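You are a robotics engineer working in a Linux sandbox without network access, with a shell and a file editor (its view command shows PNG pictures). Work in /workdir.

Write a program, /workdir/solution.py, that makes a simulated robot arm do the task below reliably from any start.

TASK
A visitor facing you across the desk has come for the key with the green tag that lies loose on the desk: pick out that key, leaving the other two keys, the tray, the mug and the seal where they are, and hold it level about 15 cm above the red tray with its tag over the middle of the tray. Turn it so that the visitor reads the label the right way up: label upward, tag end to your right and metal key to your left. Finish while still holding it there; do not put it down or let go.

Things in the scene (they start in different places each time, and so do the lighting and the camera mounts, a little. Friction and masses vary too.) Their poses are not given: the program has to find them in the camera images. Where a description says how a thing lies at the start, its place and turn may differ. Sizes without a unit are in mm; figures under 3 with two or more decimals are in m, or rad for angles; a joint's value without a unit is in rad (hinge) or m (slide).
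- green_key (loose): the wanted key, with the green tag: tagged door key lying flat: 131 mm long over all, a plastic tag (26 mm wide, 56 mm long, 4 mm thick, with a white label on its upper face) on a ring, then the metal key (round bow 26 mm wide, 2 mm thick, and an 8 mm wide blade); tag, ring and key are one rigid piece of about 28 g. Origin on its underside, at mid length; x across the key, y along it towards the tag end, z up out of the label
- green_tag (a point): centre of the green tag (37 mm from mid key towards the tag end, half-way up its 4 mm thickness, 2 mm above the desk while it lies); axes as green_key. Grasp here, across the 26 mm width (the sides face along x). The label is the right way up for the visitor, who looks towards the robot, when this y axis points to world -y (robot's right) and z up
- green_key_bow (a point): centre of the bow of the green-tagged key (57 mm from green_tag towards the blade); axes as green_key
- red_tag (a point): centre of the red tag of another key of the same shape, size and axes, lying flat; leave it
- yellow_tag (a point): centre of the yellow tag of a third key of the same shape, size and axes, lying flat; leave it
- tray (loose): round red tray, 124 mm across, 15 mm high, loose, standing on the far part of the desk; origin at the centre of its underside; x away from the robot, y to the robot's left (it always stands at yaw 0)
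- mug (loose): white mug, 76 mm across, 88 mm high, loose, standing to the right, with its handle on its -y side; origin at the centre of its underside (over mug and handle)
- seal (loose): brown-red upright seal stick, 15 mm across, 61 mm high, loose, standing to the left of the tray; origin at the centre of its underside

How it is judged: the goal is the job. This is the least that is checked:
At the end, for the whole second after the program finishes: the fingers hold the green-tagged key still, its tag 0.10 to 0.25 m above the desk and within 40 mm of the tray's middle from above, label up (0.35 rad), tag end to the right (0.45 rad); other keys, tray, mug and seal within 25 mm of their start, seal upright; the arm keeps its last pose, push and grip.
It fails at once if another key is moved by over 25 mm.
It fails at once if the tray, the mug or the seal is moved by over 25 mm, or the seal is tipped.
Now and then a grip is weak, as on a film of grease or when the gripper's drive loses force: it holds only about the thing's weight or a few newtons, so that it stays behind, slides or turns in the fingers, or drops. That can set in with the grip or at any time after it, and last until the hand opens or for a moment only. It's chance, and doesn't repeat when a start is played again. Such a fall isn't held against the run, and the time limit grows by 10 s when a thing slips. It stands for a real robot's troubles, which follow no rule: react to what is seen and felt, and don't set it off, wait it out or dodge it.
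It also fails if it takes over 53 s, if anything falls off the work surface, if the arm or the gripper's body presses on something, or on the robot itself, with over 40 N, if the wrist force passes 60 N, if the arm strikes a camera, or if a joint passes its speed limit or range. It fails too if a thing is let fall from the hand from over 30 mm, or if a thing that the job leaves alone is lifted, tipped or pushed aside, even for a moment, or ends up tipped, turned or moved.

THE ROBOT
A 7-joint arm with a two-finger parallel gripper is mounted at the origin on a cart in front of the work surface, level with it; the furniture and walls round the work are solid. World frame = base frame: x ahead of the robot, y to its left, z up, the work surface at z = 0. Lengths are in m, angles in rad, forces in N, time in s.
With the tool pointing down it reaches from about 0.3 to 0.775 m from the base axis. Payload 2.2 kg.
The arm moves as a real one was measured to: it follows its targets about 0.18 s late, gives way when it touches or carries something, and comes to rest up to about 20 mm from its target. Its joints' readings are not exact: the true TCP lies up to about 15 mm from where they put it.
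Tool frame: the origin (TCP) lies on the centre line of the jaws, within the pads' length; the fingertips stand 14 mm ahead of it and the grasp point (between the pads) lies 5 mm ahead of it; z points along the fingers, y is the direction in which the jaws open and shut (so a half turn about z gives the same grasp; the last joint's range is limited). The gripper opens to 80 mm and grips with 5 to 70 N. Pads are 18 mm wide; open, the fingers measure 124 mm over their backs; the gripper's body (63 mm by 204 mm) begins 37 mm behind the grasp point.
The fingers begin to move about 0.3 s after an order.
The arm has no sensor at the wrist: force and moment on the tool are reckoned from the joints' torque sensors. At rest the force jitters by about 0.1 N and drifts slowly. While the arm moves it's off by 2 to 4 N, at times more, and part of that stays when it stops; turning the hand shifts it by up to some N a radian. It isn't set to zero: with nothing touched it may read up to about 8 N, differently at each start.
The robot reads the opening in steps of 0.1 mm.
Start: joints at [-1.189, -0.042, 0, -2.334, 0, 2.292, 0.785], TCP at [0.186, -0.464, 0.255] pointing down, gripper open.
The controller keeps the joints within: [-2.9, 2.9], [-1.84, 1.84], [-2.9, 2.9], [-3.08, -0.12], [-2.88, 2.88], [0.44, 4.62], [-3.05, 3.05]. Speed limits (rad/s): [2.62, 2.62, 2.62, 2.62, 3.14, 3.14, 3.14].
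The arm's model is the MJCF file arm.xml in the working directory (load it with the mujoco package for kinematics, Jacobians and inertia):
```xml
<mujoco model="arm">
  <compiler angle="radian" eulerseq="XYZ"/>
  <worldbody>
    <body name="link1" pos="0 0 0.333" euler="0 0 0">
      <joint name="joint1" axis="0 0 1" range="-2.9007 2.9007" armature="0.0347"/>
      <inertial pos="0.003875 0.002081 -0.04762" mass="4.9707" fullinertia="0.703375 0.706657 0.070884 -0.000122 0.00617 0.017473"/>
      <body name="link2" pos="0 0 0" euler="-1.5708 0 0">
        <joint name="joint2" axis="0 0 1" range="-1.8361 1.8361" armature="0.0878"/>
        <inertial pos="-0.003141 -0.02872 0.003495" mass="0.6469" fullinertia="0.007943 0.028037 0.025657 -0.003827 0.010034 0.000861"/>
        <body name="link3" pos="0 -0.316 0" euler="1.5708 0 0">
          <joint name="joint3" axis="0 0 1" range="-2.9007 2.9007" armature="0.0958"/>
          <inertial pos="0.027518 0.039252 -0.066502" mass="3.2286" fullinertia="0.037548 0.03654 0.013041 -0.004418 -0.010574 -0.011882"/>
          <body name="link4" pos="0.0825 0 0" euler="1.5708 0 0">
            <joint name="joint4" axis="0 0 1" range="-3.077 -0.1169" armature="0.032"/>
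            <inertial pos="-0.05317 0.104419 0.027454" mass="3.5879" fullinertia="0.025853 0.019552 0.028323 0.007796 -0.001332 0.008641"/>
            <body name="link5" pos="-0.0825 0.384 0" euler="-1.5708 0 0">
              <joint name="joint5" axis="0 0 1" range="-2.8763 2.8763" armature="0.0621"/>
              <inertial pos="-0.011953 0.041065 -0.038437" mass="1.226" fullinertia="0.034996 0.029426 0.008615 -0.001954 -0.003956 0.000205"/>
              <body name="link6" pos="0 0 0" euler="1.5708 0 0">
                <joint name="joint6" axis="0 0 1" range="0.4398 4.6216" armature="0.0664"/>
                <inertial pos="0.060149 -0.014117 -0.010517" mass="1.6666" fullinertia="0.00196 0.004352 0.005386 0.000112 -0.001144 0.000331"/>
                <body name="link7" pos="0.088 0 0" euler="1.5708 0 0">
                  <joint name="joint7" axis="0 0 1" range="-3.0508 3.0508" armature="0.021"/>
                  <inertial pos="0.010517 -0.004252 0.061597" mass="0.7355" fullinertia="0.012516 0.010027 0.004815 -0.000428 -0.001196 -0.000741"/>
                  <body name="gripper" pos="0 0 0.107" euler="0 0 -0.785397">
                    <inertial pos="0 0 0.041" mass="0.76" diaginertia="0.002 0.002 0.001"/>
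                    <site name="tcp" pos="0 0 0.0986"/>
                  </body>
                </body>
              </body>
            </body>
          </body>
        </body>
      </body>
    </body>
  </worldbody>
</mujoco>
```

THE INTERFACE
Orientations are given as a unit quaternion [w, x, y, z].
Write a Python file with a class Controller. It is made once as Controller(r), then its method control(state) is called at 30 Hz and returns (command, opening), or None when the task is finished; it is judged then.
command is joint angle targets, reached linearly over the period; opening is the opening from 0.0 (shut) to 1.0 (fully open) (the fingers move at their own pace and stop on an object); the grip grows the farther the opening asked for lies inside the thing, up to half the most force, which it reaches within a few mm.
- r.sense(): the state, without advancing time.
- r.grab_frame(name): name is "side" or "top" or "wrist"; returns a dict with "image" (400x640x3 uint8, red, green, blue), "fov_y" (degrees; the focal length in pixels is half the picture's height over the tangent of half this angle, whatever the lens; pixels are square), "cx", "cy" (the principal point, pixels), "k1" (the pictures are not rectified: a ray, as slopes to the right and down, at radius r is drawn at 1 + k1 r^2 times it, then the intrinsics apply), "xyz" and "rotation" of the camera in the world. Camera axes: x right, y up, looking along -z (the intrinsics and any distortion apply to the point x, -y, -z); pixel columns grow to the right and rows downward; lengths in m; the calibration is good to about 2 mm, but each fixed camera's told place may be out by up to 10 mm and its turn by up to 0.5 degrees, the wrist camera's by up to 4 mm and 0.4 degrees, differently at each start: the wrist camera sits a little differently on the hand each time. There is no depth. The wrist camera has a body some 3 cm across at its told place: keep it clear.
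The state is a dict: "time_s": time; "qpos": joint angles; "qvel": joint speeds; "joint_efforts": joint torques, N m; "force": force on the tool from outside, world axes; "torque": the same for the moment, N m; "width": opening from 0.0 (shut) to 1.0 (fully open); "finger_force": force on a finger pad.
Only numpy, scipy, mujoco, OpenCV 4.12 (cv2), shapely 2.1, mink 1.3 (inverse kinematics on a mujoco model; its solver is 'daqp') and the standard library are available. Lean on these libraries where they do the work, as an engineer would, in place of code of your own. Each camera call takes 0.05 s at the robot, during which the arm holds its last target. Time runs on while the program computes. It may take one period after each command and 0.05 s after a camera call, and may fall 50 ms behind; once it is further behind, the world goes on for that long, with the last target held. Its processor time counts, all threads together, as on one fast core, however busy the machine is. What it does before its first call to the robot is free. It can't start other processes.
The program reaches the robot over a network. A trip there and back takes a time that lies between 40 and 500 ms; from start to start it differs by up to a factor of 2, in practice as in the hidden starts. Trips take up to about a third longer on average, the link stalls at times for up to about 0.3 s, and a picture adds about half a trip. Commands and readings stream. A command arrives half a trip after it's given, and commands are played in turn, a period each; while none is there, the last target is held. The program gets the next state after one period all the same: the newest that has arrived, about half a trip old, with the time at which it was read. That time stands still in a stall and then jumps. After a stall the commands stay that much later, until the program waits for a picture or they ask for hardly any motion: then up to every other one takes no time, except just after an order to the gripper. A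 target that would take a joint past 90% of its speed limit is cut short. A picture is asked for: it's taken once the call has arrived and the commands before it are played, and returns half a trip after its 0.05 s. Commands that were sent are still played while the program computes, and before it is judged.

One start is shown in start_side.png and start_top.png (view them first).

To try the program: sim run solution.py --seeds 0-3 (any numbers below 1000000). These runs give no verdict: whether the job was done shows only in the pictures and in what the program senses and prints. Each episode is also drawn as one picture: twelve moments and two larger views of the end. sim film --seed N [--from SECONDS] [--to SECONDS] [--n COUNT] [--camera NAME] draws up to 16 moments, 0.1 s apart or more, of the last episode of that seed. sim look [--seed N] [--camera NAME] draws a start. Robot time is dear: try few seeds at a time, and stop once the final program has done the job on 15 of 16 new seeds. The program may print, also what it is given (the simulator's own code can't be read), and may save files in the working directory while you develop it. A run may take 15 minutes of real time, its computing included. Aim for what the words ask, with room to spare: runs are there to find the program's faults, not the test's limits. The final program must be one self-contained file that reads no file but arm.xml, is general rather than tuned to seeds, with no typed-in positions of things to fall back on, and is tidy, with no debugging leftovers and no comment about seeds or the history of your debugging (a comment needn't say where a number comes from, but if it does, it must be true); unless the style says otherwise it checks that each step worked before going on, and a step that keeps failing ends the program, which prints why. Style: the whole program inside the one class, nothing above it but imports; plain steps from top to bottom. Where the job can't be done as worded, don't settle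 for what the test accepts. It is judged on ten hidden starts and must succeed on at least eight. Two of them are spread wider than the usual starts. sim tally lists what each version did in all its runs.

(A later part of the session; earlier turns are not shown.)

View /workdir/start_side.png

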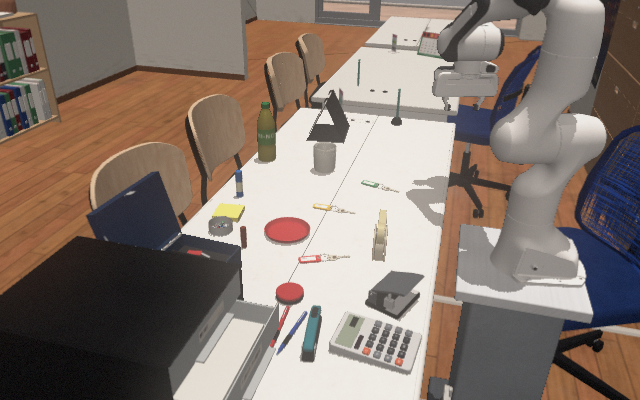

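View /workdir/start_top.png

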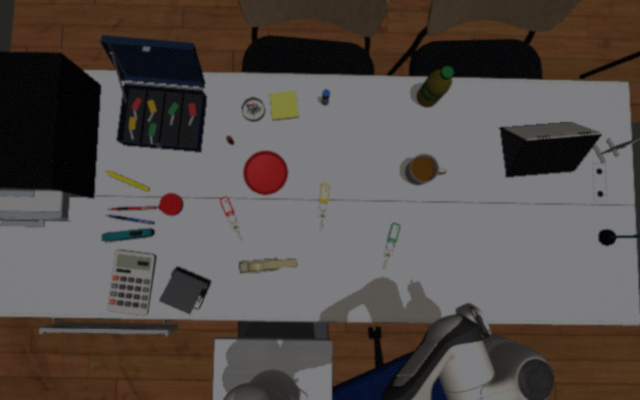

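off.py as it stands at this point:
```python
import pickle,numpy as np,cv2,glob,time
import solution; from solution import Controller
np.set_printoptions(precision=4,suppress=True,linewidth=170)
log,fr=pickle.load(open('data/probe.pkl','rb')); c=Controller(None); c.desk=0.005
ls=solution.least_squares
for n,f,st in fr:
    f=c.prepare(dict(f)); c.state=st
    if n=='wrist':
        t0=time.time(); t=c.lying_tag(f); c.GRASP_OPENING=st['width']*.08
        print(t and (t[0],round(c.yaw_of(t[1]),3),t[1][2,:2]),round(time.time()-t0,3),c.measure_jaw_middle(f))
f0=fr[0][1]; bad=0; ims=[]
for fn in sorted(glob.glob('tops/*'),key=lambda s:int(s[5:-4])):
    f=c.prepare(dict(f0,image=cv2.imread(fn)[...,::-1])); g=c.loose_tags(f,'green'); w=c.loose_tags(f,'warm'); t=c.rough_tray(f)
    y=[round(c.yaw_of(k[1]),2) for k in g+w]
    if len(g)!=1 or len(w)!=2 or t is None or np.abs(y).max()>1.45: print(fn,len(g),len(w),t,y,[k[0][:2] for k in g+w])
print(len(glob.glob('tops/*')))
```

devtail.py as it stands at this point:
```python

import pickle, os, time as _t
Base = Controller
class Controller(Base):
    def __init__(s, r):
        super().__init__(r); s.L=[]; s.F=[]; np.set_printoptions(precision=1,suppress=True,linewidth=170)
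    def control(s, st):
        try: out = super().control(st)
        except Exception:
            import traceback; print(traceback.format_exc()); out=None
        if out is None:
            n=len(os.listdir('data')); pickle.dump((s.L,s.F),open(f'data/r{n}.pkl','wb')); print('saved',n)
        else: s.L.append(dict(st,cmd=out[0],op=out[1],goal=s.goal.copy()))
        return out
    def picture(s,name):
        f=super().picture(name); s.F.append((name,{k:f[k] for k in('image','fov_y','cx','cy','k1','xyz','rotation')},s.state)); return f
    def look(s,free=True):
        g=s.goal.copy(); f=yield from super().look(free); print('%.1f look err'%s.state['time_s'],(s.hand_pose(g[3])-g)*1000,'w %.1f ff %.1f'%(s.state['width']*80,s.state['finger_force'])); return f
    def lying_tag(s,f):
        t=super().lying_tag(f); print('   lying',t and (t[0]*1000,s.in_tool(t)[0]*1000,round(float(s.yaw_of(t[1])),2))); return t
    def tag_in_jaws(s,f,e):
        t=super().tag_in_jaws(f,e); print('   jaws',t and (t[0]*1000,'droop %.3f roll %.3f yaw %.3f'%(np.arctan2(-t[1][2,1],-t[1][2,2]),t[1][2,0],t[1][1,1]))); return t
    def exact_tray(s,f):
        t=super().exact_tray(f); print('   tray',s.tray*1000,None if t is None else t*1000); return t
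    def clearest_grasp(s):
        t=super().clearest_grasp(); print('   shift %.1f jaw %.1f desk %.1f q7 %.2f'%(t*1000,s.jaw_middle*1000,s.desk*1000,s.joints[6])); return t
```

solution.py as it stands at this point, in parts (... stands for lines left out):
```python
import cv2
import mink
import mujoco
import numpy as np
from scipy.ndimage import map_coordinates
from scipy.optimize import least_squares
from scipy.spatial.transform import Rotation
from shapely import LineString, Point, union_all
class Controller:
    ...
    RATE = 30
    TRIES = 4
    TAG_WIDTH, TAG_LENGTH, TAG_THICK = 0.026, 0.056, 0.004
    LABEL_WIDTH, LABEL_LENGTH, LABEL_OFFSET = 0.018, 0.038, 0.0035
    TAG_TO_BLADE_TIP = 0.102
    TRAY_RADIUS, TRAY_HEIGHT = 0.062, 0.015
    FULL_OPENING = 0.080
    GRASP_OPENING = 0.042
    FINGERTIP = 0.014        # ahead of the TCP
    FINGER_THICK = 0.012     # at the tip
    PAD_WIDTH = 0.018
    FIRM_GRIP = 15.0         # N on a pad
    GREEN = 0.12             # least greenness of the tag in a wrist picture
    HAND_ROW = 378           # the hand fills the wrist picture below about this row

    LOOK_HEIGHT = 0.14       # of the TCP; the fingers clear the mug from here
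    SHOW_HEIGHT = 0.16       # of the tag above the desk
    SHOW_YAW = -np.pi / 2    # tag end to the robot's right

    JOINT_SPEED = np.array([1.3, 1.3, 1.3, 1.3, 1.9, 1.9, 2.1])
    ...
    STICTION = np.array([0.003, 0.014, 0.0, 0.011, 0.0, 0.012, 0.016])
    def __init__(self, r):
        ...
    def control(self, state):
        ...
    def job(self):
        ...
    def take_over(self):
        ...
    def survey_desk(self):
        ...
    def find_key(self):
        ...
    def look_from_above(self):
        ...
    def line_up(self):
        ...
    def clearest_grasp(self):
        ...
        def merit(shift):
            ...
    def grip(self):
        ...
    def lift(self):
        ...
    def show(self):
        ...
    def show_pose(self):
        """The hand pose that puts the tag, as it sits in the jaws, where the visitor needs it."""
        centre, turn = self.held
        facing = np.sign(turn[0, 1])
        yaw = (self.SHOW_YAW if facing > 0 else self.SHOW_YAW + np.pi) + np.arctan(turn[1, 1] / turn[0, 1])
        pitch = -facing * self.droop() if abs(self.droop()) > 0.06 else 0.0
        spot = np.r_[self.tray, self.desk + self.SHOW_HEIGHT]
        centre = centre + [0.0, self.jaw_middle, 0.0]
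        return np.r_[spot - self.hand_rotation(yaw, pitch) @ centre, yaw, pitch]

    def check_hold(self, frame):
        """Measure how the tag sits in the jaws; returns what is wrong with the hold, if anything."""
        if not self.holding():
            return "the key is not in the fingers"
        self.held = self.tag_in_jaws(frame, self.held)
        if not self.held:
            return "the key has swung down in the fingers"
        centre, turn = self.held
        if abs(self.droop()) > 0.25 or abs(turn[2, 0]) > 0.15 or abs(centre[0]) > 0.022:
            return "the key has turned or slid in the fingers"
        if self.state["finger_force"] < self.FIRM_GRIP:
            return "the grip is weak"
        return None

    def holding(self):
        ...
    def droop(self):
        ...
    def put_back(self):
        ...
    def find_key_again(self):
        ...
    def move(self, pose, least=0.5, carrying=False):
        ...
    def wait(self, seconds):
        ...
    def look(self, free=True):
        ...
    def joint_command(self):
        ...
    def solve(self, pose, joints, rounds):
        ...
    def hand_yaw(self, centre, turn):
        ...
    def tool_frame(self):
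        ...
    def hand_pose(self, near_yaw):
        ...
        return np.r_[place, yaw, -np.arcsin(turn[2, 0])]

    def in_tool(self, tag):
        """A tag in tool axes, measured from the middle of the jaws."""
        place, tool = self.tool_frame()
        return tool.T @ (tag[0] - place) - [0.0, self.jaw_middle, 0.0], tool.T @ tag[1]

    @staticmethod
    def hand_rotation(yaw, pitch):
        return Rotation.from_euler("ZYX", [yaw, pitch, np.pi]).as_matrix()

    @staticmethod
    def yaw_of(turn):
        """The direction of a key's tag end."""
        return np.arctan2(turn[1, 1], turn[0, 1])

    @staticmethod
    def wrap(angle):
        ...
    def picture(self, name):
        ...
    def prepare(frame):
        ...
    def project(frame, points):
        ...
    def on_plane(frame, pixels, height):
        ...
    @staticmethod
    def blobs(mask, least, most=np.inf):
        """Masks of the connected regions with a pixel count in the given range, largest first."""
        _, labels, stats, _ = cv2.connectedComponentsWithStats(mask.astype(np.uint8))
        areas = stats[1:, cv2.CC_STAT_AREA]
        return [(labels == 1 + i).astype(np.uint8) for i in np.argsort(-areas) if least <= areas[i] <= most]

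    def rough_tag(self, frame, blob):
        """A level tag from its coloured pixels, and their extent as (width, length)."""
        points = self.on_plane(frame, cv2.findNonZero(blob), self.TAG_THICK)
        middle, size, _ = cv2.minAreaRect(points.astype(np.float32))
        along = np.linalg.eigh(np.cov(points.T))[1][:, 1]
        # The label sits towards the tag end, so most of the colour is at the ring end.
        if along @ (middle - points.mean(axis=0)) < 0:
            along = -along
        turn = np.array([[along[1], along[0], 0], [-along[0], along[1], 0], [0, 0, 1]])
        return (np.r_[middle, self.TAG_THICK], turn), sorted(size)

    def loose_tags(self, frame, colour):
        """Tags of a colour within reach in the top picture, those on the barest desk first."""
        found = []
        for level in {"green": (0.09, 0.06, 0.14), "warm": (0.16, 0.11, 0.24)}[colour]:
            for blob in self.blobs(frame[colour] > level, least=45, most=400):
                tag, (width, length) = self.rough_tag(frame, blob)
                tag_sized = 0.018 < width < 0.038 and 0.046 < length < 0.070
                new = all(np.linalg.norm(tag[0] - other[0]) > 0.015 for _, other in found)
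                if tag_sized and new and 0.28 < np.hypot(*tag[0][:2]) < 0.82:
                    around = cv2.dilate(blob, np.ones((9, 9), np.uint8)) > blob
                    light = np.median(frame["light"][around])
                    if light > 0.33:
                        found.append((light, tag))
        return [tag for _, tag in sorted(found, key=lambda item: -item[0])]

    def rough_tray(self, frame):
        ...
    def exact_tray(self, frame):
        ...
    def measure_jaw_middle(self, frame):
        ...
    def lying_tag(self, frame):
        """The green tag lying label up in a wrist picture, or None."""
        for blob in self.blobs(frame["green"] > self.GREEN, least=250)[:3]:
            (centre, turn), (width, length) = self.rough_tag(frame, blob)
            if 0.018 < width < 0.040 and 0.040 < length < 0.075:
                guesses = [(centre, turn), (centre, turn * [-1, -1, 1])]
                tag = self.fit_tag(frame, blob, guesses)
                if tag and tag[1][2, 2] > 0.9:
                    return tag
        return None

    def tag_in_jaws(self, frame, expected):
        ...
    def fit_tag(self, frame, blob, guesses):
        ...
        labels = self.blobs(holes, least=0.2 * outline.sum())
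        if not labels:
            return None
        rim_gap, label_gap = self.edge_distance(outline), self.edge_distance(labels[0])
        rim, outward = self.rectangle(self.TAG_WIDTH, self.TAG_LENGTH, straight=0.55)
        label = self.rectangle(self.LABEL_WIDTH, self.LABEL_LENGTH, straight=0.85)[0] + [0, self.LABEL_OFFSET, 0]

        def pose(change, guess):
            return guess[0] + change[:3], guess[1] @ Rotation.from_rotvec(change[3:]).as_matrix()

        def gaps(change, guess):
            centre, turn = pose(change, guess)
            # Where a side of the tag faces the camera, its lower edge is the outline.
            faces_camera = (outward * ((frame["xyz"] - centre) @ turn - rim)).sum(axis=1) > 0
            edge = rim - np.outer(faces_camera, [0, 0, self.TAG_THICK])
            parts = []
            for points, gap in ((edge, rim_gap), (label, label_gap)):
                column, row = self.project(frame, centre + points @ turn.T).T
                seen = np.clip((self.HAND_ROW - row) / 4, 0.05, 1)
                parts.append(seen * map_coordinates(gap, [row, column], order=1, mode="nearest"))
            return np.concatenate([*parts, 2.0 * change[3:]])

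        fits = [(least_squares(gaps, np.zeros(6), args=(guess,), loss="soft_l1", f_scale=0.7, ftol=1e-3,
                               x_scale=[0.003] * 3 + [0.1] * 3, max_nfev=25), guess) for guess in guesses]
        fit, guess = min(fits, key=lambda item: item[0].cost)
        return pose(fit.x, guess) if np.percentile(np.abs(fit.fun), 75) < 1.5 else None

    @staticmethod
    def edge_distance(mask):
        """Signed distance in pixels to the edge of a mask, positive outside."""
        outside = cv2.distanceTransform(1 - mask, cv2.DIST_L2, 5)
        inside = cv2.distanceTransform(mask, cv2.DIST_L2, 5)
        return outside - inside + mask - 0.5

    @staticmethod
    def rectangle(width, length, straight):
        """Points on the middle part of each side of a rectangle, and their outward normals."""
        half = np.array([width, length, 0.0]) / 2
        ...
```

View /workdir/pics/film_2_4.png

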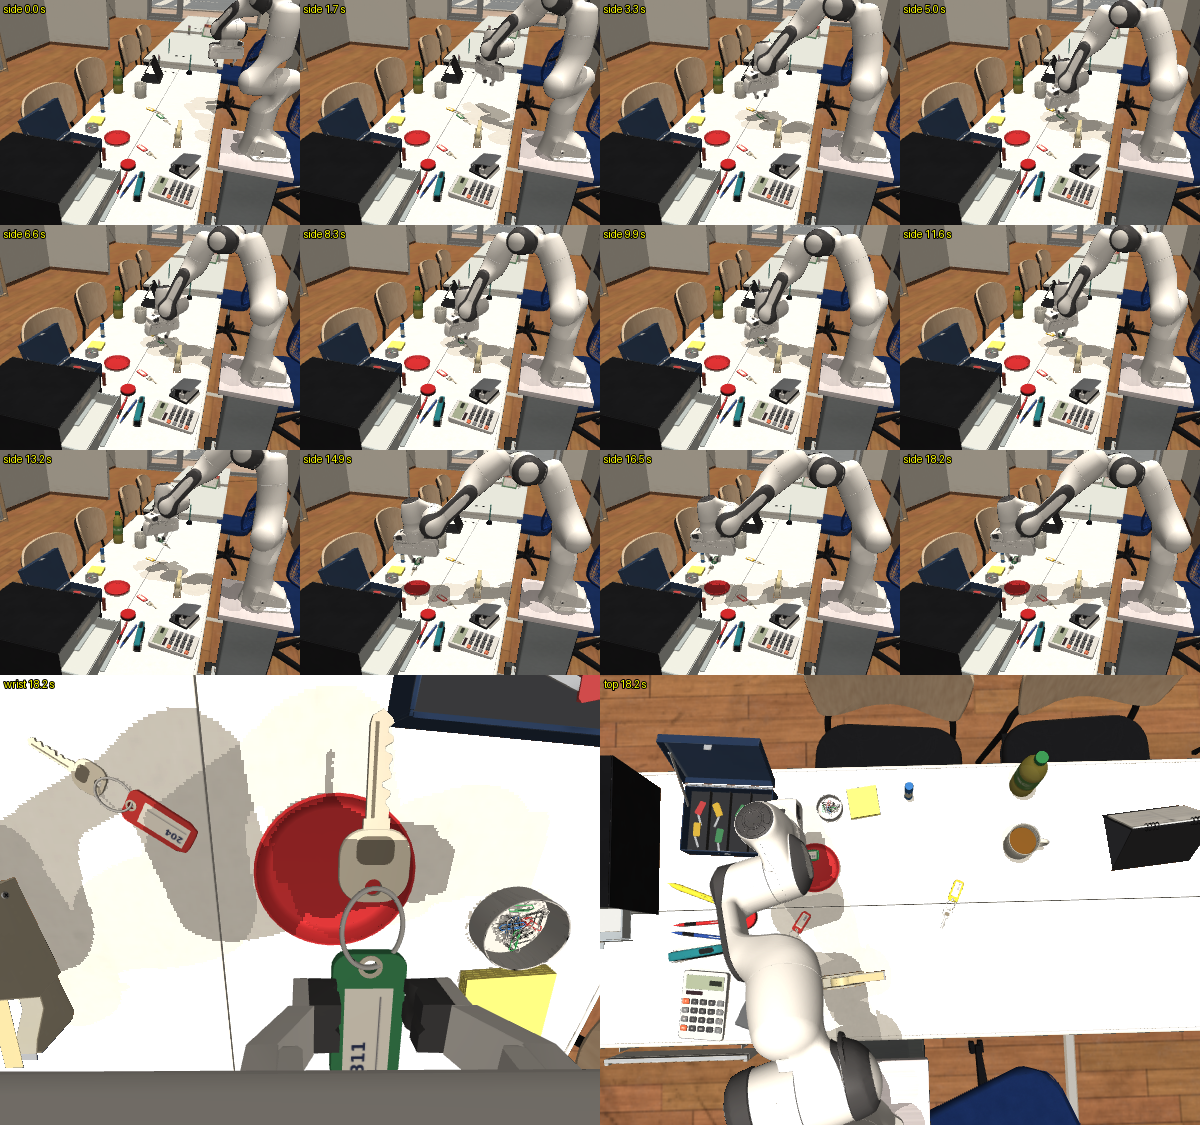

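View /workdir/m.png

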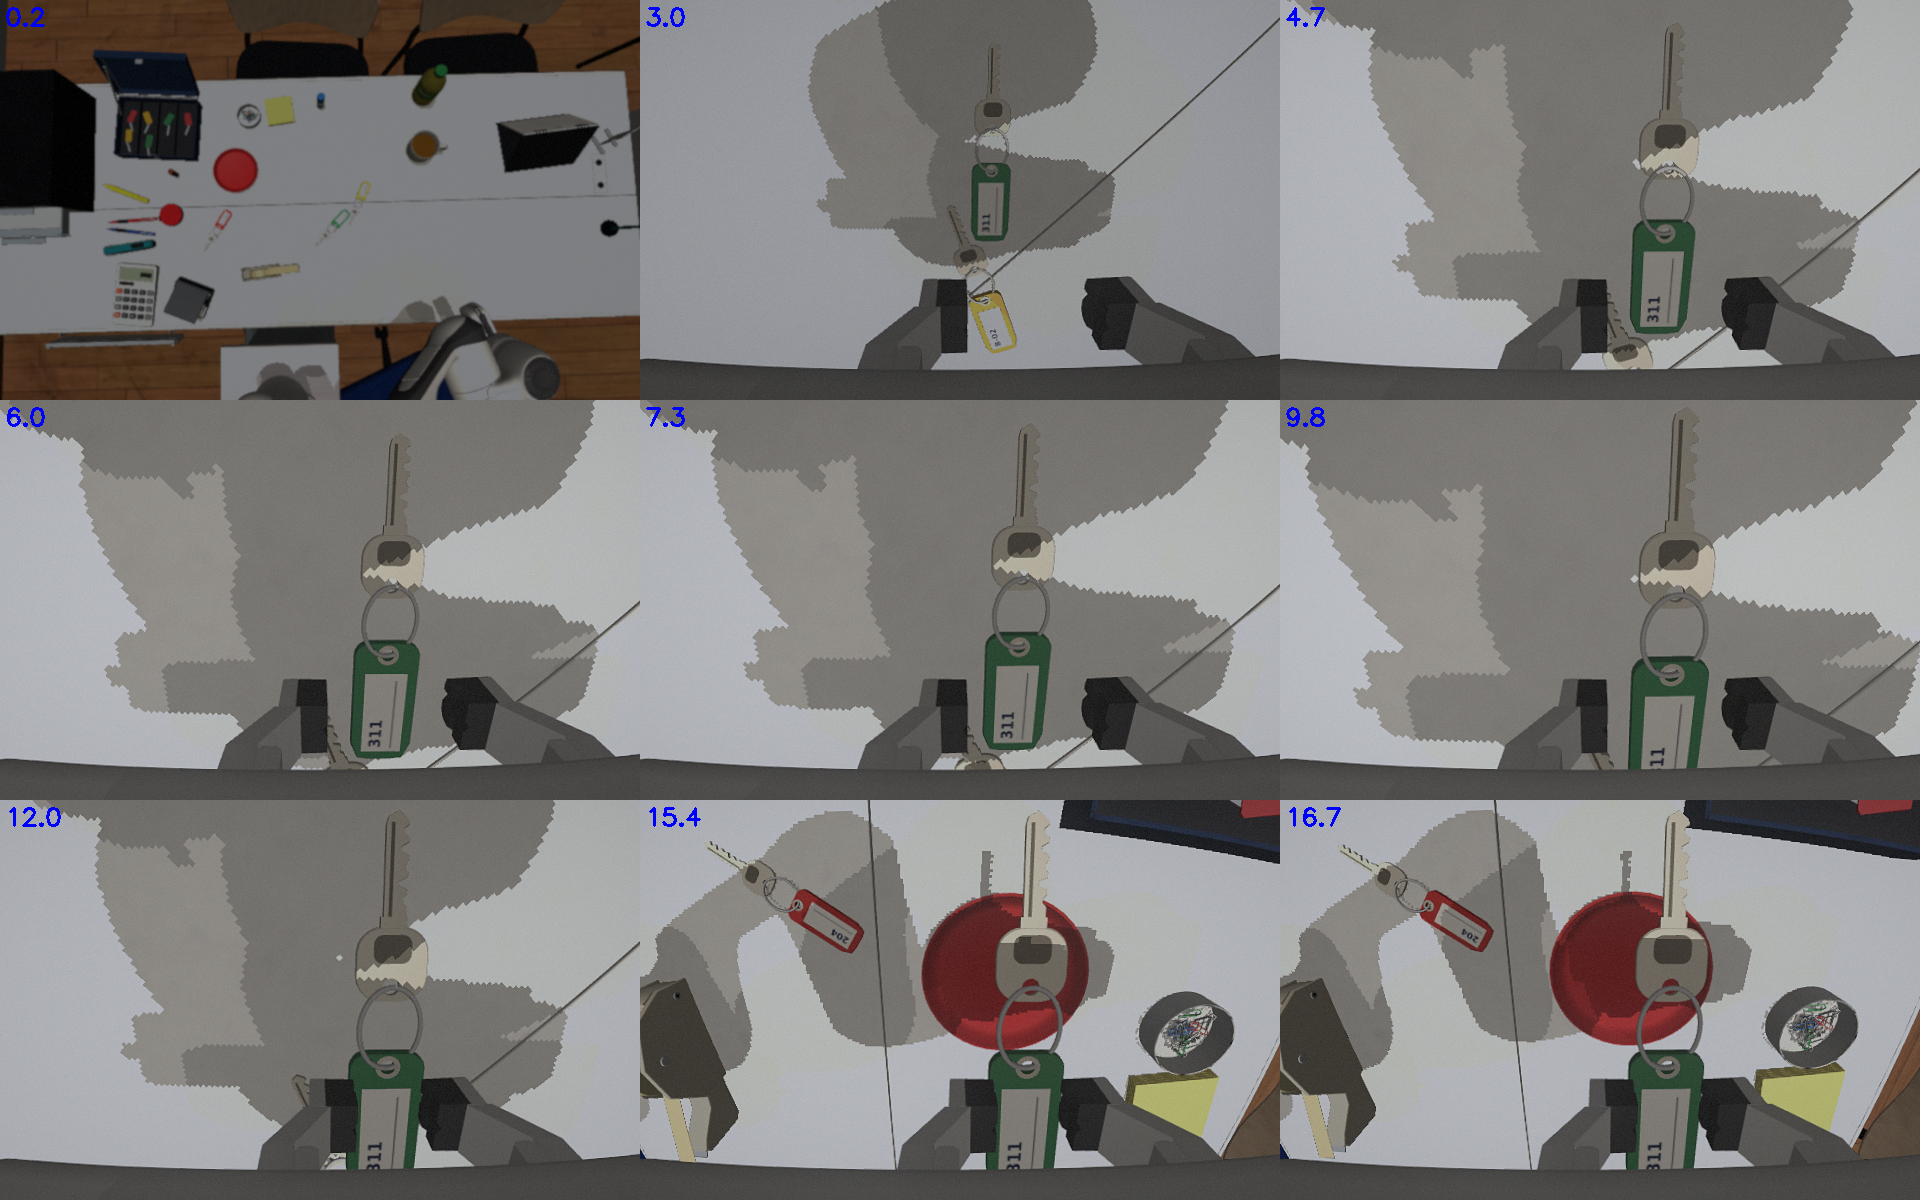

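```bash
cd /workdir; python - <<'E'
s=open('solution.py').read()
s=s.replace("HAND_ROW = 378           # the hand fills the wrist picture below about this row","HAND_ROW = 360           # the hand may hide the wrist picture below this row")
a=s.index("        def pose(change, guess):"); b=s.index("    @staticmethod\n    def edge_distance")
s=s[:a]+'''        def pose(change, guess):
            return guess[0] + change[:3], guess[1] @ Rotation.from_rotvec(change[3:6]).as_matrix()

        def pixels(centre, turn):
            # Where a side of the tag faces the camera, its lower edge is the outline.
            faces_camera = (outward * ((frame["xyz"] - centre) @ turn - rim)).sum(axis=1) > 0
            points = np.vstack([rim - np.outer(faces_camera, [0, 0, self.TAG_THICK]), label])
            return self.project(frame, centre + points @ turn.T)[:, ::-1]

        def gaps(change, guess, seen):
            on_rim, on_label = np.split(pixels(*pose(change, guess)), 2)
            bleed = change[6]  # pixels by which the green region overruns the true edges
            gap = np.r_[map_coordinates(rim_gap, on_rim.T, order=1, mode="nearest") + bleed,
                        map_coordinates(label_gap, on_label.T, order=1, mode="nearest") - bleed]
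            return np.r_[gap[seen], 2.0 * change[3:6], bleed]

        def refine(guess, tolerance):
            seen = pixels(*guess)[:, 0] < self.HAND_ROW
            fit = least_squares(gaps, np.zeros(7), args=(guess, seen), loss="cauchy", f_scale=tolerance,
                                ftol=1e-3, x_scale=[0.003] * 3 + [0.1] * 3 + [1], max_nfev=20)
            return pose(fit.x, guess), np.percentile(np.abs(fit.fun), 75) if seen.mean() > 0.4 else np.inf

        tag, misfit = min((refine(refine(guess, 4.0)[0], 0.5) for guess in guesses), key=lambda item: item[1])
        return tag if misfit < 1.2 else None

'''+s[b:]
s=s.replace('''                if tag_sized and new and 0.28 < np.hypot(*tag[0][:2]) < 0.82:''','''                vivid = frame[colour][blob > 0].max() > 0.2
                if tag_sized and new and vivid and 0.28 < np.hypot(*tag[0][:2]) < 0.82:''')
s=s.replace("self.rough_tag(frame, blob)\n                tag_sized","self.rough_tag(frame, blob, colour)\n                tag_sized").replace("self.rough_tag(frame, blob)\n","self.rough_tag(frame, blob, \"green\")\n").replace("def rough_tag(self, frame, blob)","def rough_tag(self, frame, blob, colour)")
s=s.replace("middle - points.mean(axis=0)) < 0","middle - np.average(points, axis=0, weights=frame[colour][blob > 0] ** 2)) < 0")
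s=s.replace("abs(self.droop()) > 0.06","abs(self.droop()) > 0.1").replace("abs(self.droop()) > 0.25 or abs(turn[2, 0]) > 0.15","abs(self.droop()) > 0.3 or abs(turn[2, 0]) > 0.2")
open('solution.py','w').write(s)
E
cat > off3.py <<'E'
import pickle,numpy as np,sys,time
from solution import Controller
np.set_printoptions(precision=1,suppress=True,linewidth=170)
for r in sys.argv[1:]:
    L,F=pickle.load(open(f'data/r{r}.pkl','rb')); c=Controller(None); c.jaw_middle=0; held=None; print(r)
    for n,f,st in F[1:]:
        if n!='wrist': continue
        f=c.prepare(dict(f)); c.state=st; t0=time.time()
        if st['finger_force']<1: t=c.lying_tag(f); t=t and c.in_tool(t)
        else: t=c.tag_in_jaws(f,held)
        held=t or held
        print('  %.1f ff %.0f'%(st['time_s'],st['finger_force']),t and (t[0]*1000,'droop %.3f roll %.3f yaw %.3f'%(np.arctan2(-t[1][2,1],-t[1][2,2]),t[1][2,0],t[1][1,1])),'%.2f'%(time.time()-t0))
E
python off.py; python off3.py 1
```

```text
(array([ 0.4396, -0.2602,  0.004 ]), np.float64(-0.188), array([ 0.0532, -0.0305])) 0.041 0.0
(array([ 0.4403, -0.2557,  0.0094]), np.float64(-0.203), array([-0.0441,  0.0026])) 0.041 -0.0009480640571686849
(array([ 0.4399, -0.2522,  0.0106]), np.float64(-0.217), array([-0.0362, -0.0045])) 0.04 -0.001006471963210822
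(array([ 0.4457, -0.253 ,  0.0104]), np.float64(-0.199), array([ 0.1034, -0.087 ])) 0.034 -0.0011571625221841707
(array([ 0.4391, -0.2511,  0.008 ]), np.float64(-0.174), array([ 0.057 , -0.0421])) 0.028 -0.0012469438981249602
(array([ 0.439 , -0.2504,  0.0083]), np.float64(-0.177), array([ 0.0432, -0.0235])) 0.04 -0.001245443255511446
(array([ 0.439 , -0.2508,  0.0081]), np.float64(-0.182), array([ 0.0525, -0.031 ])) 0.036 -0.0014773119309204972
tops/20.png 1 3 [ 0.5653 -0.1023] [np.float64(0.26), np.float64(-0.33), np.float64(-0.49), np.float64(2.95)] [array([ 0.4865, -0.2794]), array([0.6203, 0.0172]), array([0.4654, 0.0611]), array([ 0.633 , -0.4454])]
146
1
  3.0 ff 0 (array([ -5.4,  -1.1, 130. ]), 'droop 0.009 roll 0.046 yaw 0.011') 0.04
  4.7 ff 0 (array([-11.7,   4.2,  42.8]), 'droop 0.033 roll -0.009 yaw 0.002') 0.03
  6.0 ff 0 (array([-16.3,   3.5,  31.9]), 'droop 0.028 roll -0.024 yaw -0.005') 0.04
  7.3 ff 0 (array([-13.3,   0.2,  33.8]), 'droop 0.009 roll -0.024 yaw 0.006') 0.04
  9.8 ff 2 (array([-14.2,   0.7,  13.4]), 'droop 0.091 roll -0.021 yaw -0.013') 0.07
  12.0 ff 35 (array([-12.5,   0.1,  15.2]), 'droop 0.057 roll -0.022 yaw 0.000') 0.05
  15.4 ff 35 (array([-12.7,  -0.2,  15.7]), 'droop 0.090 roll -0.009 yaw -0.000') 0.05
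  16.7 ff 35 (array([-12.6,  -0.1,  15.5]), 'droop 0.089 roll -0.015 yaw -0.001') 0.06
```

```bash
cd /workdir; cat > off4.py <<'E'
import pickle,numpy as np,cv2
from solution import Controller
np.set_printoptions(precision=2,suppress=True,linewidth=170)
c=Controller(None); c.jaw_middle=0
for n,f,st in pickle.load(open('data/probe.pkl','rb'))[1][5:8]+pickle.load(open('data/r1.pkl','rb'))[1][2:5]:
    f=c.prepare(dict(f)); c.state=st; ce,tu=c.lying_tag(f); a=c.yaw_of(tu); tu=np.array([[np.sin(a),np.cos(a),0],[-np.cos(a),np.sin(a),0],[0,0,1]])
    y,x=np.mgrid[.035:-.035:-.00005,-.0175:.0175:.00005]
    uv=c.project(f,ce+np.c_[x.ravel(),y.ravel(),0*x.ravel()]@tu.T).reshape(*x.shape,2).astype('f4')
    g=cv2.blur(cv2.remap(f['green'],uv,None,cv2.INTER_LINEAR),(1,40)); th=np.median(g[g>.15])/2
    print()
    for yy in (18,12,4,-4,-12,-19):
        e=np.where(np.diff(g[int((35-yy)*20)]>th))[0]/20-17.5; print(yy,e,e[-1]-e[0],e[-2]-e[1])
    g=cv2.remap(f['green'],uv,None,cv2.INTER_LINEAR)
    for xx in(-7,0,7): print('x',xx,35-np.where(np.diff(g[:,int((xx+17.5)*20)]>th))[0]/20)
E
python off4.py
```

```text

18 [-12.45  -8.45   8.9   13.45] 25.9 17.349999999999998
12 [-12.45  -8.45   8.85  13.4 ] 25.849999999999998 17.3
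4 [-12.5   -8.55   8.85  13.3 ] 25.8 17.400000000000002
-4 [-12.5   -8.6    8.75  13.25] 25.75 17.35
-12 [-12.6   -8.6    8.65  13.2 ] 25.799999999999997 17.25
-19 [-12.6   13.15] 25.75 -25.75
x -7 [ 27.15  22.75 -15.75 -28.4 ]
x 0 [ 27.55  22.7  -15.95 -19.65]
x 7 [ 27.2   22.65 -15.95 -26.8 ]

18 [-11.9  -8.1   9.2  14.9] 26.799999999999997 17.299999999999997
12 [-12.05  -8.35   9.05  14.85] 26.900000000000002 17.4
4 [-12.3   -8.45   8.85  14.65] 26.95 17.3
-4 [-12.4   -8.7    8.55  14.5 ] 26.9 17.25
-12 [-12.6   -8.95   8.3   14.35] 26.950000000000003 17.25
-19 [-12.75  14.15] 26.9 -26.9
x -7 [ 27.5   23.15 -15.55 -28.25]
x 0 [ 28.05  22.85 -15.9  -19.7  -25.65 -26.15]
x 7 [ 27.9   22.65 -16.25 -28.5 ]

18 [-12.    -8.25   8.95  15.7 ] 27.700000000000003 17.2
12 [-12.1   -8.35   8.85  15.55] 27.65 17.200000000000003
4 [-12.2   -8.5    8.65  15.4 ] 27.599999999999998 17.15
-4 [-12.35  -8.7    8.55  15.2 ] 27.550000000000004 17.25
-12 [-12.55  -8.75   8.4   15.  ] 27.55 17.15
-19 [-12.6   14.85] 27.450000000000003 -27.450000000000003
x -7 [ 27.6   23.05 -15.5  -28.1 ]
x 0 [ 28.25  22.85 -15.8  -19.6 ]
x 7 [ 28.1   22.6  -16.15 -28.5 ]

18 [-13.05  -9.2    8.7   13.3 ] 26.35 17.9
12 [-12.95  -9.1    8.7   13.3 ] 26.25 17.799999999999997
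4 [-12.8   -9.05   8.75  13.35] 26.150000000000002 17.8
-4 [-12.8   -8.9    8.8   13.35] 26.150000000000002 17.700000000000003
-12 [-12.7   -8.85   8.85  13.4 ] 26.099999999999998 17.700000000000003
-19 [-12.65  13.4 ] 26.049999999999997 -26.049999999999997
x -7 [ 28.2   24.85 -15.45 -28.8 ]
x 0 [ 28.65  24.8  -15.5  -19.15 -21.65 -22.25 -28.25 -29.85]
x 7 [ 28.4   24.8  -15.55 -25.2  -28.45 -29.8 ]

18 [-12.85  -8.95   8.7   13.35] 26.200000000000003 17.65
12 [-12.8   -8.85   8.75  13.35] 26.150000000000002 17.6
4 [-12.75  -8.85   8.75  13.35] 26.1 17.6
-4 [-12.65  -8.8    8.75  13.35] 26.0 17.55
-12 [-12.55  -8.7    8.8   13.45] 26.0 17.5
-19 [-12.45  13.4 ] 25.849999999999998 -25.849999999999998
x -7 [ 27.85  24.6  -15.45 -28.8 ]
x 0 [ 28.25  24.5  -15.45 -19.25 -21.5  -22.3  -28.3  -30.05]
x 7 [ 27.95  24.5  -15.45 -25.05 -28.05 -30.05]

18 [-12.9   -9.     8.75  13.3 ] 26.200000000000003 17.75
12 [-12.8   -8.95   8.8   13.3 ] 26.1 17.75
4 [-12.75  -8.9    8.75  13.3 ] 26.05 17.65
-4 [-12.7   -8.8    8.75  13.2 ] 25.9 17.55
-12 [-12.6   -8.8    8.8   13.25] 25.85 17.6
-19 [-12.65  13.25] 25.9 -25.9
x -7 [ 28.1  24.7 -15.4 -28.8]
x 0 [ 28.5   24.65 -15.5  -19.1  -21.45 -22.2  -28.2  -29.95]
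x 7 [ 28.15  24.65 -15.35 -25.05 -28.2  -30.1 ]
```

```bash
cd /workdir; cat solution.py devtail.py > dev.py; sim run dev.py --seeds 28;  sim run dev.py --seeds 67; sim run dev.py --seeds 12-14
```

```text
seed 28: ran (30.59 s, 0.56 s of it while the program computed)
  peaks (forces smoothed over 0.04 s; joint_speed as a share of its limit): {'wrist_N': 20.96, 'joint_speed': 0.65}
  printed:
    3.3 look err [-4.5  6.7 -9.8  0.8  1.6] w 42.0 ff 0.0
       lying (array([ 640.1, -102. ,    8.2]), array([ 11. ,  27.9, 121.8]), 0.79)
       shift 0.0 jaw -0.9 desk 4.2 q7 -0.20
    5.1 look err [ 1.5 -5.6  2.3  3.2  0.8] w 42.0 ff 0.0
       lying (array([ 638.1, -100.4,    7.6]), array([ 2.6, -7.7, 44.8]), 0.81)
    6.5 look err [-4.1  2.9 -7.6 -3.3 15.4] w 42.0 ff 0.0
       lying (array([638. , -99.8,   8.9]), array([ 1.5,  5. , 25.1]), 0.79)
    7.9 look err [ 11.9  -3.9  20.5   2.4 -16.8] w 42.0 ff 0.0
       lying (array([ 637.2, -101.5,    4.5]), array([ -8.3, -11.9,  55.5]), 0.8)
    9.3 look err [ -9.3   1.6 -12.1  -6.8   9.4] w 42.0 ff 3.7
       lying (array([637.2, -99.7,   8.9]), array([ 6.8,  6.6, 12.4]), 0.8)
    10.7 look err [  9.2  -0.7  10.8   6.1 -17.1] w 42.0 ff 0.0
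       lying (array([ 637.4, -100. ,    8.2]), array([-6.6, -7.7, 38.1]), 0.8)
    At 10.7 s: the fingers could not be lined up with the tag.
    13.1 look err [  2.5  -0.1   1.9   0.1 -10.1] w 42.0 ff 0.0
       lying (array([ 639.4, -102.2,    6.4]), array([ -9.2,  -7.2, 135.3]), 0.79)
       shift 0.0 jaw -0.9 desk 4.2 q7 -0.17
    14.8 look err [-10.4   2.1 -13.   -7.7   7.5] w 42.0 ff 0.0
       lying (array([ 637.7, -100. ,    8.5]), array([ 6.5,  6.3, 26.8]), 0.79)
    16.2 look err [-3.2  0.4 -1.7  1.4  8.8] w 42.0 ff 0.0
       lying (array([638.1, -99.5,   8.9]), array([ 2.9,  2.8, 31.9]), 0.79)
    17.6 look err [ 1.8 -0.9  2.5  1.9  3.6] w 42.0 ff 0.0
       lying (array([637.8, -99.8,   8.3]), array([-0.9, -2. , 34.1]), 0.79)
    20.0 look err [-0.2  0.   7.5  0.2  2. ] w 42.0 ff 2.2
       jaws (array([-1. , -2.3, 13. ]), 'droop -0.045 roll -0.003 yaw 0.005')
    22.4 look err [ 4.9 -1.1  1.4 -0.2  0.8] w 25.1 ff 34.7
       jaws (array([-2.3, -1.2, 11.8]), 'droop -0.037 roll 0.002 yaw 0.042')
    26.2 look err [ 1.9  1.7  0.3  8.  -2.2] w 25.1 ff 34.7
       jaws (array([-3.2, -1. , 13.2]), 'droop -0.048 roll -0.024 yaw 0.048')
       tray [583.8 107.4] [592.2 105.5]
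    27.7 look err [-6.8 -1.4 -5.5 -7.7 -3.2] w 25.1 ff 34.7
       jaws (array([-3. , -1. , 12.9]), 'droop -0.044 roll -0.015 yaw 0.045')
       tray [592.2 105.5] [592.1 105.5]
    29.1 look err [-2.1 -0.8 -0.3 -2.2 -2.5] w 25.1 ff 34.7
       jaws (array([-2.9, -1. , 12.7]), 'droop -0.046 roll -0.018 yaw 0.045')
       tray [592.1 105.5] [592.1 105.5]
    Done: holding the green-tagged key over the tray.
    saved 2
seed 28 drawn, picture: /workdir/pics/film_3_28.png
1 run
seed 67: ran (27.31 s, 0.49 s of it while the program computed)
  peaks (forces smoothed over 0.04 s; joint_speed as a share of its limit): {'wrist_N': 9.09, 'joint_speed': 0.65}
  printed:
    3.4 look err [ -3.5   7.9 -11.   -0.2 -10.2] w 42.0 ff 0.0
       lying (array([ 587.8, -351.2,    9.6]), array([  4.3, -14.9, 119.5]), -0.75)
       shift 0.0 jaw 3.5 desk 5.6 q7 -2.17
    5.1 look err [ -4.6  -3.   -8.7   1.9 -18.6] w 42.0 ff 0.0
       lying (array([ 587.6, -348.5,    9.4]), array([-0. ,  7.4, 33.3]), -0.75)
    6.6 look err [10.3 -3.7 19.6  2.4 27.2] w 42.0 ff 0.0
       lying (array([ 588.2, -349.1,    8.3]), array([10.8, -4.4, 54.4]), -0.75)
    8.0 look err [ -9.4   5.5 -17.9  -3.6 -26.2] w 42.0 ff 0.0
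       lying (array([ 587.5, -348.1,   10.1]), array([-9.7,  2.8, 11.1]), -0.76)
    9.5 look err [10.7 -7.1 23.2  2.8 44.1] w 42.0 ff 0.0
       lying (array([ 588.1, -348.9,    8.5]), array([14. , -2.7, 53.2]), -0.75)
    11.0 look err [ -7.1   4.  -14.5  -5.  -27.9] w 42.0 ff 0.3
       lying (array([ 587.5, -348. ,    9.7]), array([-7.1,  2.3, 11.1]), -0.75)
    At 11.0 s: the fingers could not be lined up with the tag.
    13.6 look err [ 3.4 -1.9  5.3 -0.4  3.8] w 42.0 ff 0.0
       lying (array([ 588.6, -352.3,    7.4]), array([ -6.3,  -0.9, 137.9]), -0.75)
       shift 0.0 jaw 3.5 desk 5.6 q7 -2.14
    15.5 look err [-2.5  3.  -4.  -3.4  2.9] w 42.0 ff 0.0
       lying (array([ 587.7, -348.5,    9.6]), array([-0.5,  1.7, 35.9]), -0.75)
    18.3 look err [-1.6  0.9  9.1  0.1 -4.2] w 42.0 ff 2.3
       jaws (array([-1.8,  2.3, 10.4]), 'droop 0.080 roll -0.069 yaw -0.017')
    20.7 look err [ 1.1 -5.6  3.7 -2.1  0.5] w 25.4 ff 34.0
       jaws (array([-0.7, -1.4, 10.4]), 'droop 0.076 roll -0.043 yaw -0.087')
    24.3 look err [-4.3  6.2 -6.6 15.1 -0.4] w 25.4 ff 34.0
       jaws (array([-0.6, -1.5, 10.9]), 'droop 0.078 roll -0.038 yaw -0.089')
       tray [668.6 -37.8] [672.9 -40. ]
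    25.8 look err [-0.1 -4.4 -0.3 -6.4  0.9] w 25.4 ff 34.0
       jaws (array([-0.6, -1.5, 10.9]), 'droop 0.079 roll -0.036 yaw -0.088')
       tray [672.9 -40. ] [673.6 -40.1]
    Done: holding the green-tagged key over the tray.
    saved 3
seed 67 drawn, picture: /workdir/pics/film_4_67.png
1 run
seed 12: ran (36.43 s, 0.86 s of it while the program computed)
  peaks (forces smoothed over 0.04 s; joint_speed as a share of its limit): {'wrist_N': 7.21, 'joint_speed': 0.56}
  printed:
    3.2 look err [-3.9  7.4 -9.9  0.7 -5.7] w 42.0 ff 0.0
       lying (array([ 571.4, -205.9,    9.5]), array([ -7.5,  -1.2, 120.6]), -1.13)
       shift 0.0 jaw 2.0 desk 5.5 q7 -1.56
    4.8 look err [ 1.8 -3.1  2.4 -7.3  1.9] w 42.0 ff 0.0
       lying (array([ 570.7, -202.9,   11.3]), array([ 6.6,  0.3, 42.5]), -1.13)
    6.2 look err [ -5.    1.   -6.5   2.4 -17. ] w 42.0 ff 0.0
       lying (array([ 570.7, -202.7,   11.9]), array([-3.2,  4.6, 26.8]), -1.13)
    7.6 look err [12.6 -5.2 16.   1.4 23.8] w 42.0 ff 0.0
       lying (array([ 570.6, -202.8,   11.1]), array([ 11.2, -10.3,  47.5]), -1.12)
    8.9 look err [-12.    4.1 -15.6   2.1 -17.7] w 42.0 ff 1.2
       lying (array([ 570.7, -202.2,   12.4]), array([-8.6,  9.7, 11.8]), -1.12)
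    10.3 look err [10.6 -3.6 17.3 -5.1 23.2] w 42.0 ff 0.0
       lying (array([ 571.2, -203.1,   10.3]), array([ 7.9, -8.8, 46. ]), -1.13)
    At 10.3 s: the fingers could not be lined up with the tag.
    12.8 look err [ 1.8  0.   3.7  4.6 11.5] w 42.0 ff 0.0
       lying (array([ 570.9, -205.2,   12.5]), array([  7.4, -11.7, 131. ]), -1.13)
       shift 0.0 jaw 2.0 desk 5.5 q7 -1.60
    14.5 look err [ -9.7   2.7 -15.7   4.  -16.2] w 42.0 ff 0.0
       lying (array([ 570.8, -202.8,   13. ]), array([-4.9,  8.8, 25.5]), -1.14)
    15.9 look err [ 7.8 -3.9 11.4  2.9 10.3] w 42.0 ff 0.0
       lying (array([ 570.8, -203. ,   11.6]), array([ 7.2, -6.1, 46.7]), -1.13)
    17.2 look err [-11.6   5.  -17.9  -2.9 -27.8] w 42.0 ff 0.6
       lying (array([ 571.2, -202.7,   12.4]), array([-9.7,  9.1, 11.9]), -1.13)
    18.6 look err [11.7 -3.6 18.4 -4.9 19.1] w 42.0 ff 0.0
       lying (array([ 571.4, -203.3,   11. ]), array([  8.6, -10.1,  48.4]), -1.13)
    19.9 look err [ -8.9   4.  -13.9  -1.6 -18.7] w 42.0 ff 2.5
       lying (array([ 571.6, -202.8,   12.8]), array([-7.3,  6.9, 11.1]), -1.13)
    At 19.9 s: the fingers could not be lined up with the tag.
    22.5 look err [ 6.1 -2.2  7.5 -0.   1.8] w 42.0 ff 0.0
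       lying (array([ 572.6, -206.6,   10.9]), array([ -6.2,   0.5, 136.6]), -1.13)
       shift 0.0 jaw 2.0 desk 5.5 q7 -1.57
    24.2 look err [-3.3  2.4 -4.6 -1.1  3.9] w 42.0 ff 0.0
       lying (array([ 572. , -203.3,   12.2]), array([-0.1,  2.7, 36.2]), -1.12)
    25.6 look err [-4.2  0.6 -1.  -0.6 -1.8] w 42.0 ff 0.0
       lying (array([ 572.5, -203.6,   11. ]), array([-3. ,  3.9, 34.1]), -1.12)
    27.0 look err [-0.3 -0.7 -0.   1.9 -0.6] w 42.0 ff 0.0
       lying (array([ 572.1, -203.3,   11.8]), array([ 0.9,  0.4, 30.2]), -1.12)
    29.6 look err [ 2.  -0.7 10.2  0.1  0.8] w 42.0 ff 2.3
       jaws (array([ 3. , -1.1,  7.7]), 'droop 0.075 roll -0.043 yaw -0.020')
    31.9 look err [ 7.  -0.6  3.   2.4  0.5] w 25.1 ff 34.9
       jaws (array([ 4.2, -2.4,  6.9]), 'droop 0.069 roll -0.049 yaw 0.001')
    35.0 look err [ 2.9  1.2  1.2  5.1 -1.9] w 25.1 ff 34.9
       jaws (array([ 3.8, -2.5,  7.8]), 'droop 0.079 roll -0.035 yaw -0.000')
       tray [576.6 -22.1] [578.7 -19.3]
    Done: holding the green-tagged key over the tray.
    saved 5
seed 13: ran (16.74 s, 0.39 s of it while the program computed)
  peaks (forces smoothed over 0.04 s; joint_speed as a share of its limit): {'wrist_N': 6.5, 'joint_speed': 0.53}
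  printed:
    3.2 look err [ -4.1   7.5 -10.3   0.6  -5.3] w 42.0 ff 0.0
       lying (array([ 599.5, -198. ,   11.5]), array([ -2.8,  -4.2, 118.2]), -1.21)
       shift 0.0 jaw 4.1 desk 7.5 q7 -1.46
    4.9 look err [-0.4 -2.6 -0.6 -7.1 -3.5] w 42.0 ff 0.0
       lying (array([ 599.2, -196.4,   11. ]), array([ 3.7,  1.8, 41.9]), -1.2)
    8.5 look err [ 0.  -0.2 13.6 -0.1  2.8] w 42.0 ff 2.6
       jaws (array([5.1, 1.3, 7.9]), 'droop 0.071 roll -0.033 yaw -0.002')
    10.8 look err [ 4.9 -1.6  5.8 -0.   3.7] w 25.1 ff 35.0
       jaws (array([ 6.3, -2.3,  7.8]), 'droop 0.074 roll -0.033 yaw -0.007')
    13.8 look err [-5.2  2.3 -6.8 13.7 -0.1] w 25.1 ff 35.0
       jaws (array([ 6.3, -2.7,  8.7]), 'droop 0.075 roll -0.030 yaw -0.009')
       tray [ 695.2 -144. ] [ 696.  -146.4]
    15.3 look err [-1.1 -3.7  0.  -5.7  0.4] w 25.1 ff 35.0
       jaws (array([ 6.4, -2.6,  8.2]), 'droop 0.074 roll -0.034 yaw -0.007')
       tray [ 696.  -146.4] [ 696.4 -146.5]
    Done: holding the green-tagged key over the tray.
    saved 4
seed 14: ran (48.72 s, 0.53 s of it while the program computed)
  peaks (forces smoothed over 0.04 s; joint_speed as a share of its limit): {'wrist_N': 16.41, 'joint_speed': 0.65}
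  printed:
    3.4 look err [-3.8  7.2 -9.9  0.7  2.6] w 42.0 ff 0.0
       lying (array([ 640.6, -179.8,   10.1]), array([ 15.2,  31.7, 119.8]), 0.45)
       shift 0.0 jaw 2.7 desk 6.1 q7 0.04
    5.2 look err [ 0.6 -6.   2.5  3.2 -0.1] w 42.0 ff 0.0
       lying (array([ 639.4, -177.4,   10.5]), array([ 2. , -8.5, 44.1]), 0.46)
    6.6 look err [-3.8  1.8 -8.1  3.8 18.6] w 42.0 ff 0.0
       lying (array([ 639.4, -177.2,   11.3]), array([ 3.1,  3.5, 24.9]), 0.46)
    8.1 look err [ 14.6  -4.3  24.7   1.6 -33.4] w 42.0 ff 0.0
       lying (array([ 639.4, -177.1,   10.6]), array([-13. , -12.2,  55.7]), 0.46)
    9.6 look err [-11.2   3.4 -18.  -10.   17.7] w 42.0 ff 2.6
       lying (array([ 637.3, -176.1,   10.2]), array([ 7.4,  6.3, 11.2]), 0.45)
    11.1 look err [  8.4  -1.8  13.8   4.6 -20.5] w 42.0 ff 0.0
       lying (array([ 637.8, -175.7,   10.6]), array([-7. , -6.1, 40.2]), 0.46)
    At 11.1 s: the fingers could not be lined up with the tag.
    13.6 look err [ 2.1 -0.1  3.9 -2.2 -9.7] w 42.0 ff 0.0
       lying (array([ 638.3, -178.6,    6.7]), array([-10.2,  -4.6, 137. ]), 0.46)
       shift 0.0 jaw 2.7 desk 6.1 q7 0.08
    15.5 look err [-10.    3.2 -15.8  -7.3  17.7] w 42.0 ff 0.0
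       lying (array([ 638. , -175.7,   11. ]), array([ 9. ,  4.7, 21.7]), 0.45)
    16.9 look err [  7.9  -2.4  11.6   2.7 -10.3] w 42.0 ff 0.0
       lying (array([ 637.4, -176.2,    9.8]), array([-7.2, -6.1, 46.7]), 0.46)
    18.4 look err [-10.4   3.2 -18.8  -1.7  28.8] w 42.0 ff 0.6
       lying (array([ 637. , -174. ,   11.4]), array([ 8.8,  5.5, 10.2]), 0.47)
    19.9 look err [ 10.6  -4.4  19.8   8.4 -19.9] w 42.0 ff 0.0
       lying (array([ 636.9, -174.5,   10. ]), array([-8.7, -9.6, 49.9]), 0.46)
    21.4 look err [-10.    2.  -15.4  -0.3  21.2] w 42.0 ff 2.3
       lying (array([ 637. , -173.9,   11.5]), array([8.6, 5.9, 9.9]), 0.47)
    At 21.4 s: the fingers could not be lined up with the tag.
    24.0 look err [ 5.9 -0.9  6.6 -0.2 -3.1] w 42.0 ff 0.0
       lying (array([ 637.9, -177.1,    8.3]), array([  2.5,   4.4, 138.3]), 0.46)
       shift 0.0 jaw 2.7 desk 6.1 q7 0.05
    25.9 look err [-3.7  1.3 -4.4 -2.7 -2.1] w 42.0 ff 0.0
       lying (array([ 636.9, -174.5,   10.5]), array([ 2.9, -0.3, 35.4]), 0.47)
    28.8 look err [-1.9  0.5 10.2  0.2  3.3] w 42.0 ff 2.5
       jaws (array([4.6, 0.5, 9.9]), 'droop -0.032 roll 0.027 yaw -0.001')
    31.2 look err [ 2.5 -4.9  3.  -3.   2. ] w 0.5 ff 0.0
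    At 31.2 s: the key is not in the fingers.
    33.7 look err [ 4.  -1.1  6.5 -0.9 -8.4] w 42.0 ff 0.0
       lying (array([ 640.2, -173. ,    8.1]), array([  2.1, -10.2, 138.3]), 0.46)
       shift 0.0 jaw 2.7 desk 6.1 q7 0.05
    35.5 look err [-7.1  4.6 -9.2 11.3  3.1] w 42.0 ff 0.0
       lying (array([ 638.6, -170.8,   10.8]), array([ 3.9,  4.5, 30.1]), 0.47)
    37.0 look err [-3.4  1.9 -1.5 -4.1  4.9] w 42.0 ff 0.0
       lying (array([ 638.6, -170.8,   10.9]), array([ 2.4,  3.2, 32.4]), 0.47)
    38.5 look err [ 0.2  0.6 -0.1 -4.3  2. ] w 42.0 ff 0.0
       lying (array([ 638.6, -170.5,   11.3]), array([-0.2, -0. , 30.5]), 0.47)
    41.2 look err [ 1.9 -0.5 11.   0.4 -0.5] w 42.0 ff 2.4
       jaws (array([-1.3, -1.8,  9.9]), 'droop -0.039 roll 0.023 yaw 0.011')
    43.6 look err [ 6.3 -5.7  4.2 -2.2 -1.8] w 25.1 ff 34.7
       jaws (array([-3.7, -1. , 11.5]), 'droop -0.058 roll -0.026 yaw 0.046')
    47.2 look err [ 1.2  5.7 -2.2  7.8 -3. ] w 25.1 ff 34.7
       jaws (array([-3.9, -1.1, 11.8]), 'droop -0.053 roll -0.024 yaw 0.043')
       tray [641.5 -39.5] [646.9 -35.5]
    Done: holding the green-tagged key over the tray.
    saved 6
seed 12 drawn, picture: /workdir/pics/film_7_12.png
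seed 13 drawn, picture: /workdir/pics/film_7_13.png
seed 14 drawn, picture: /workdir/pics/film_7_14.png
3 run
```

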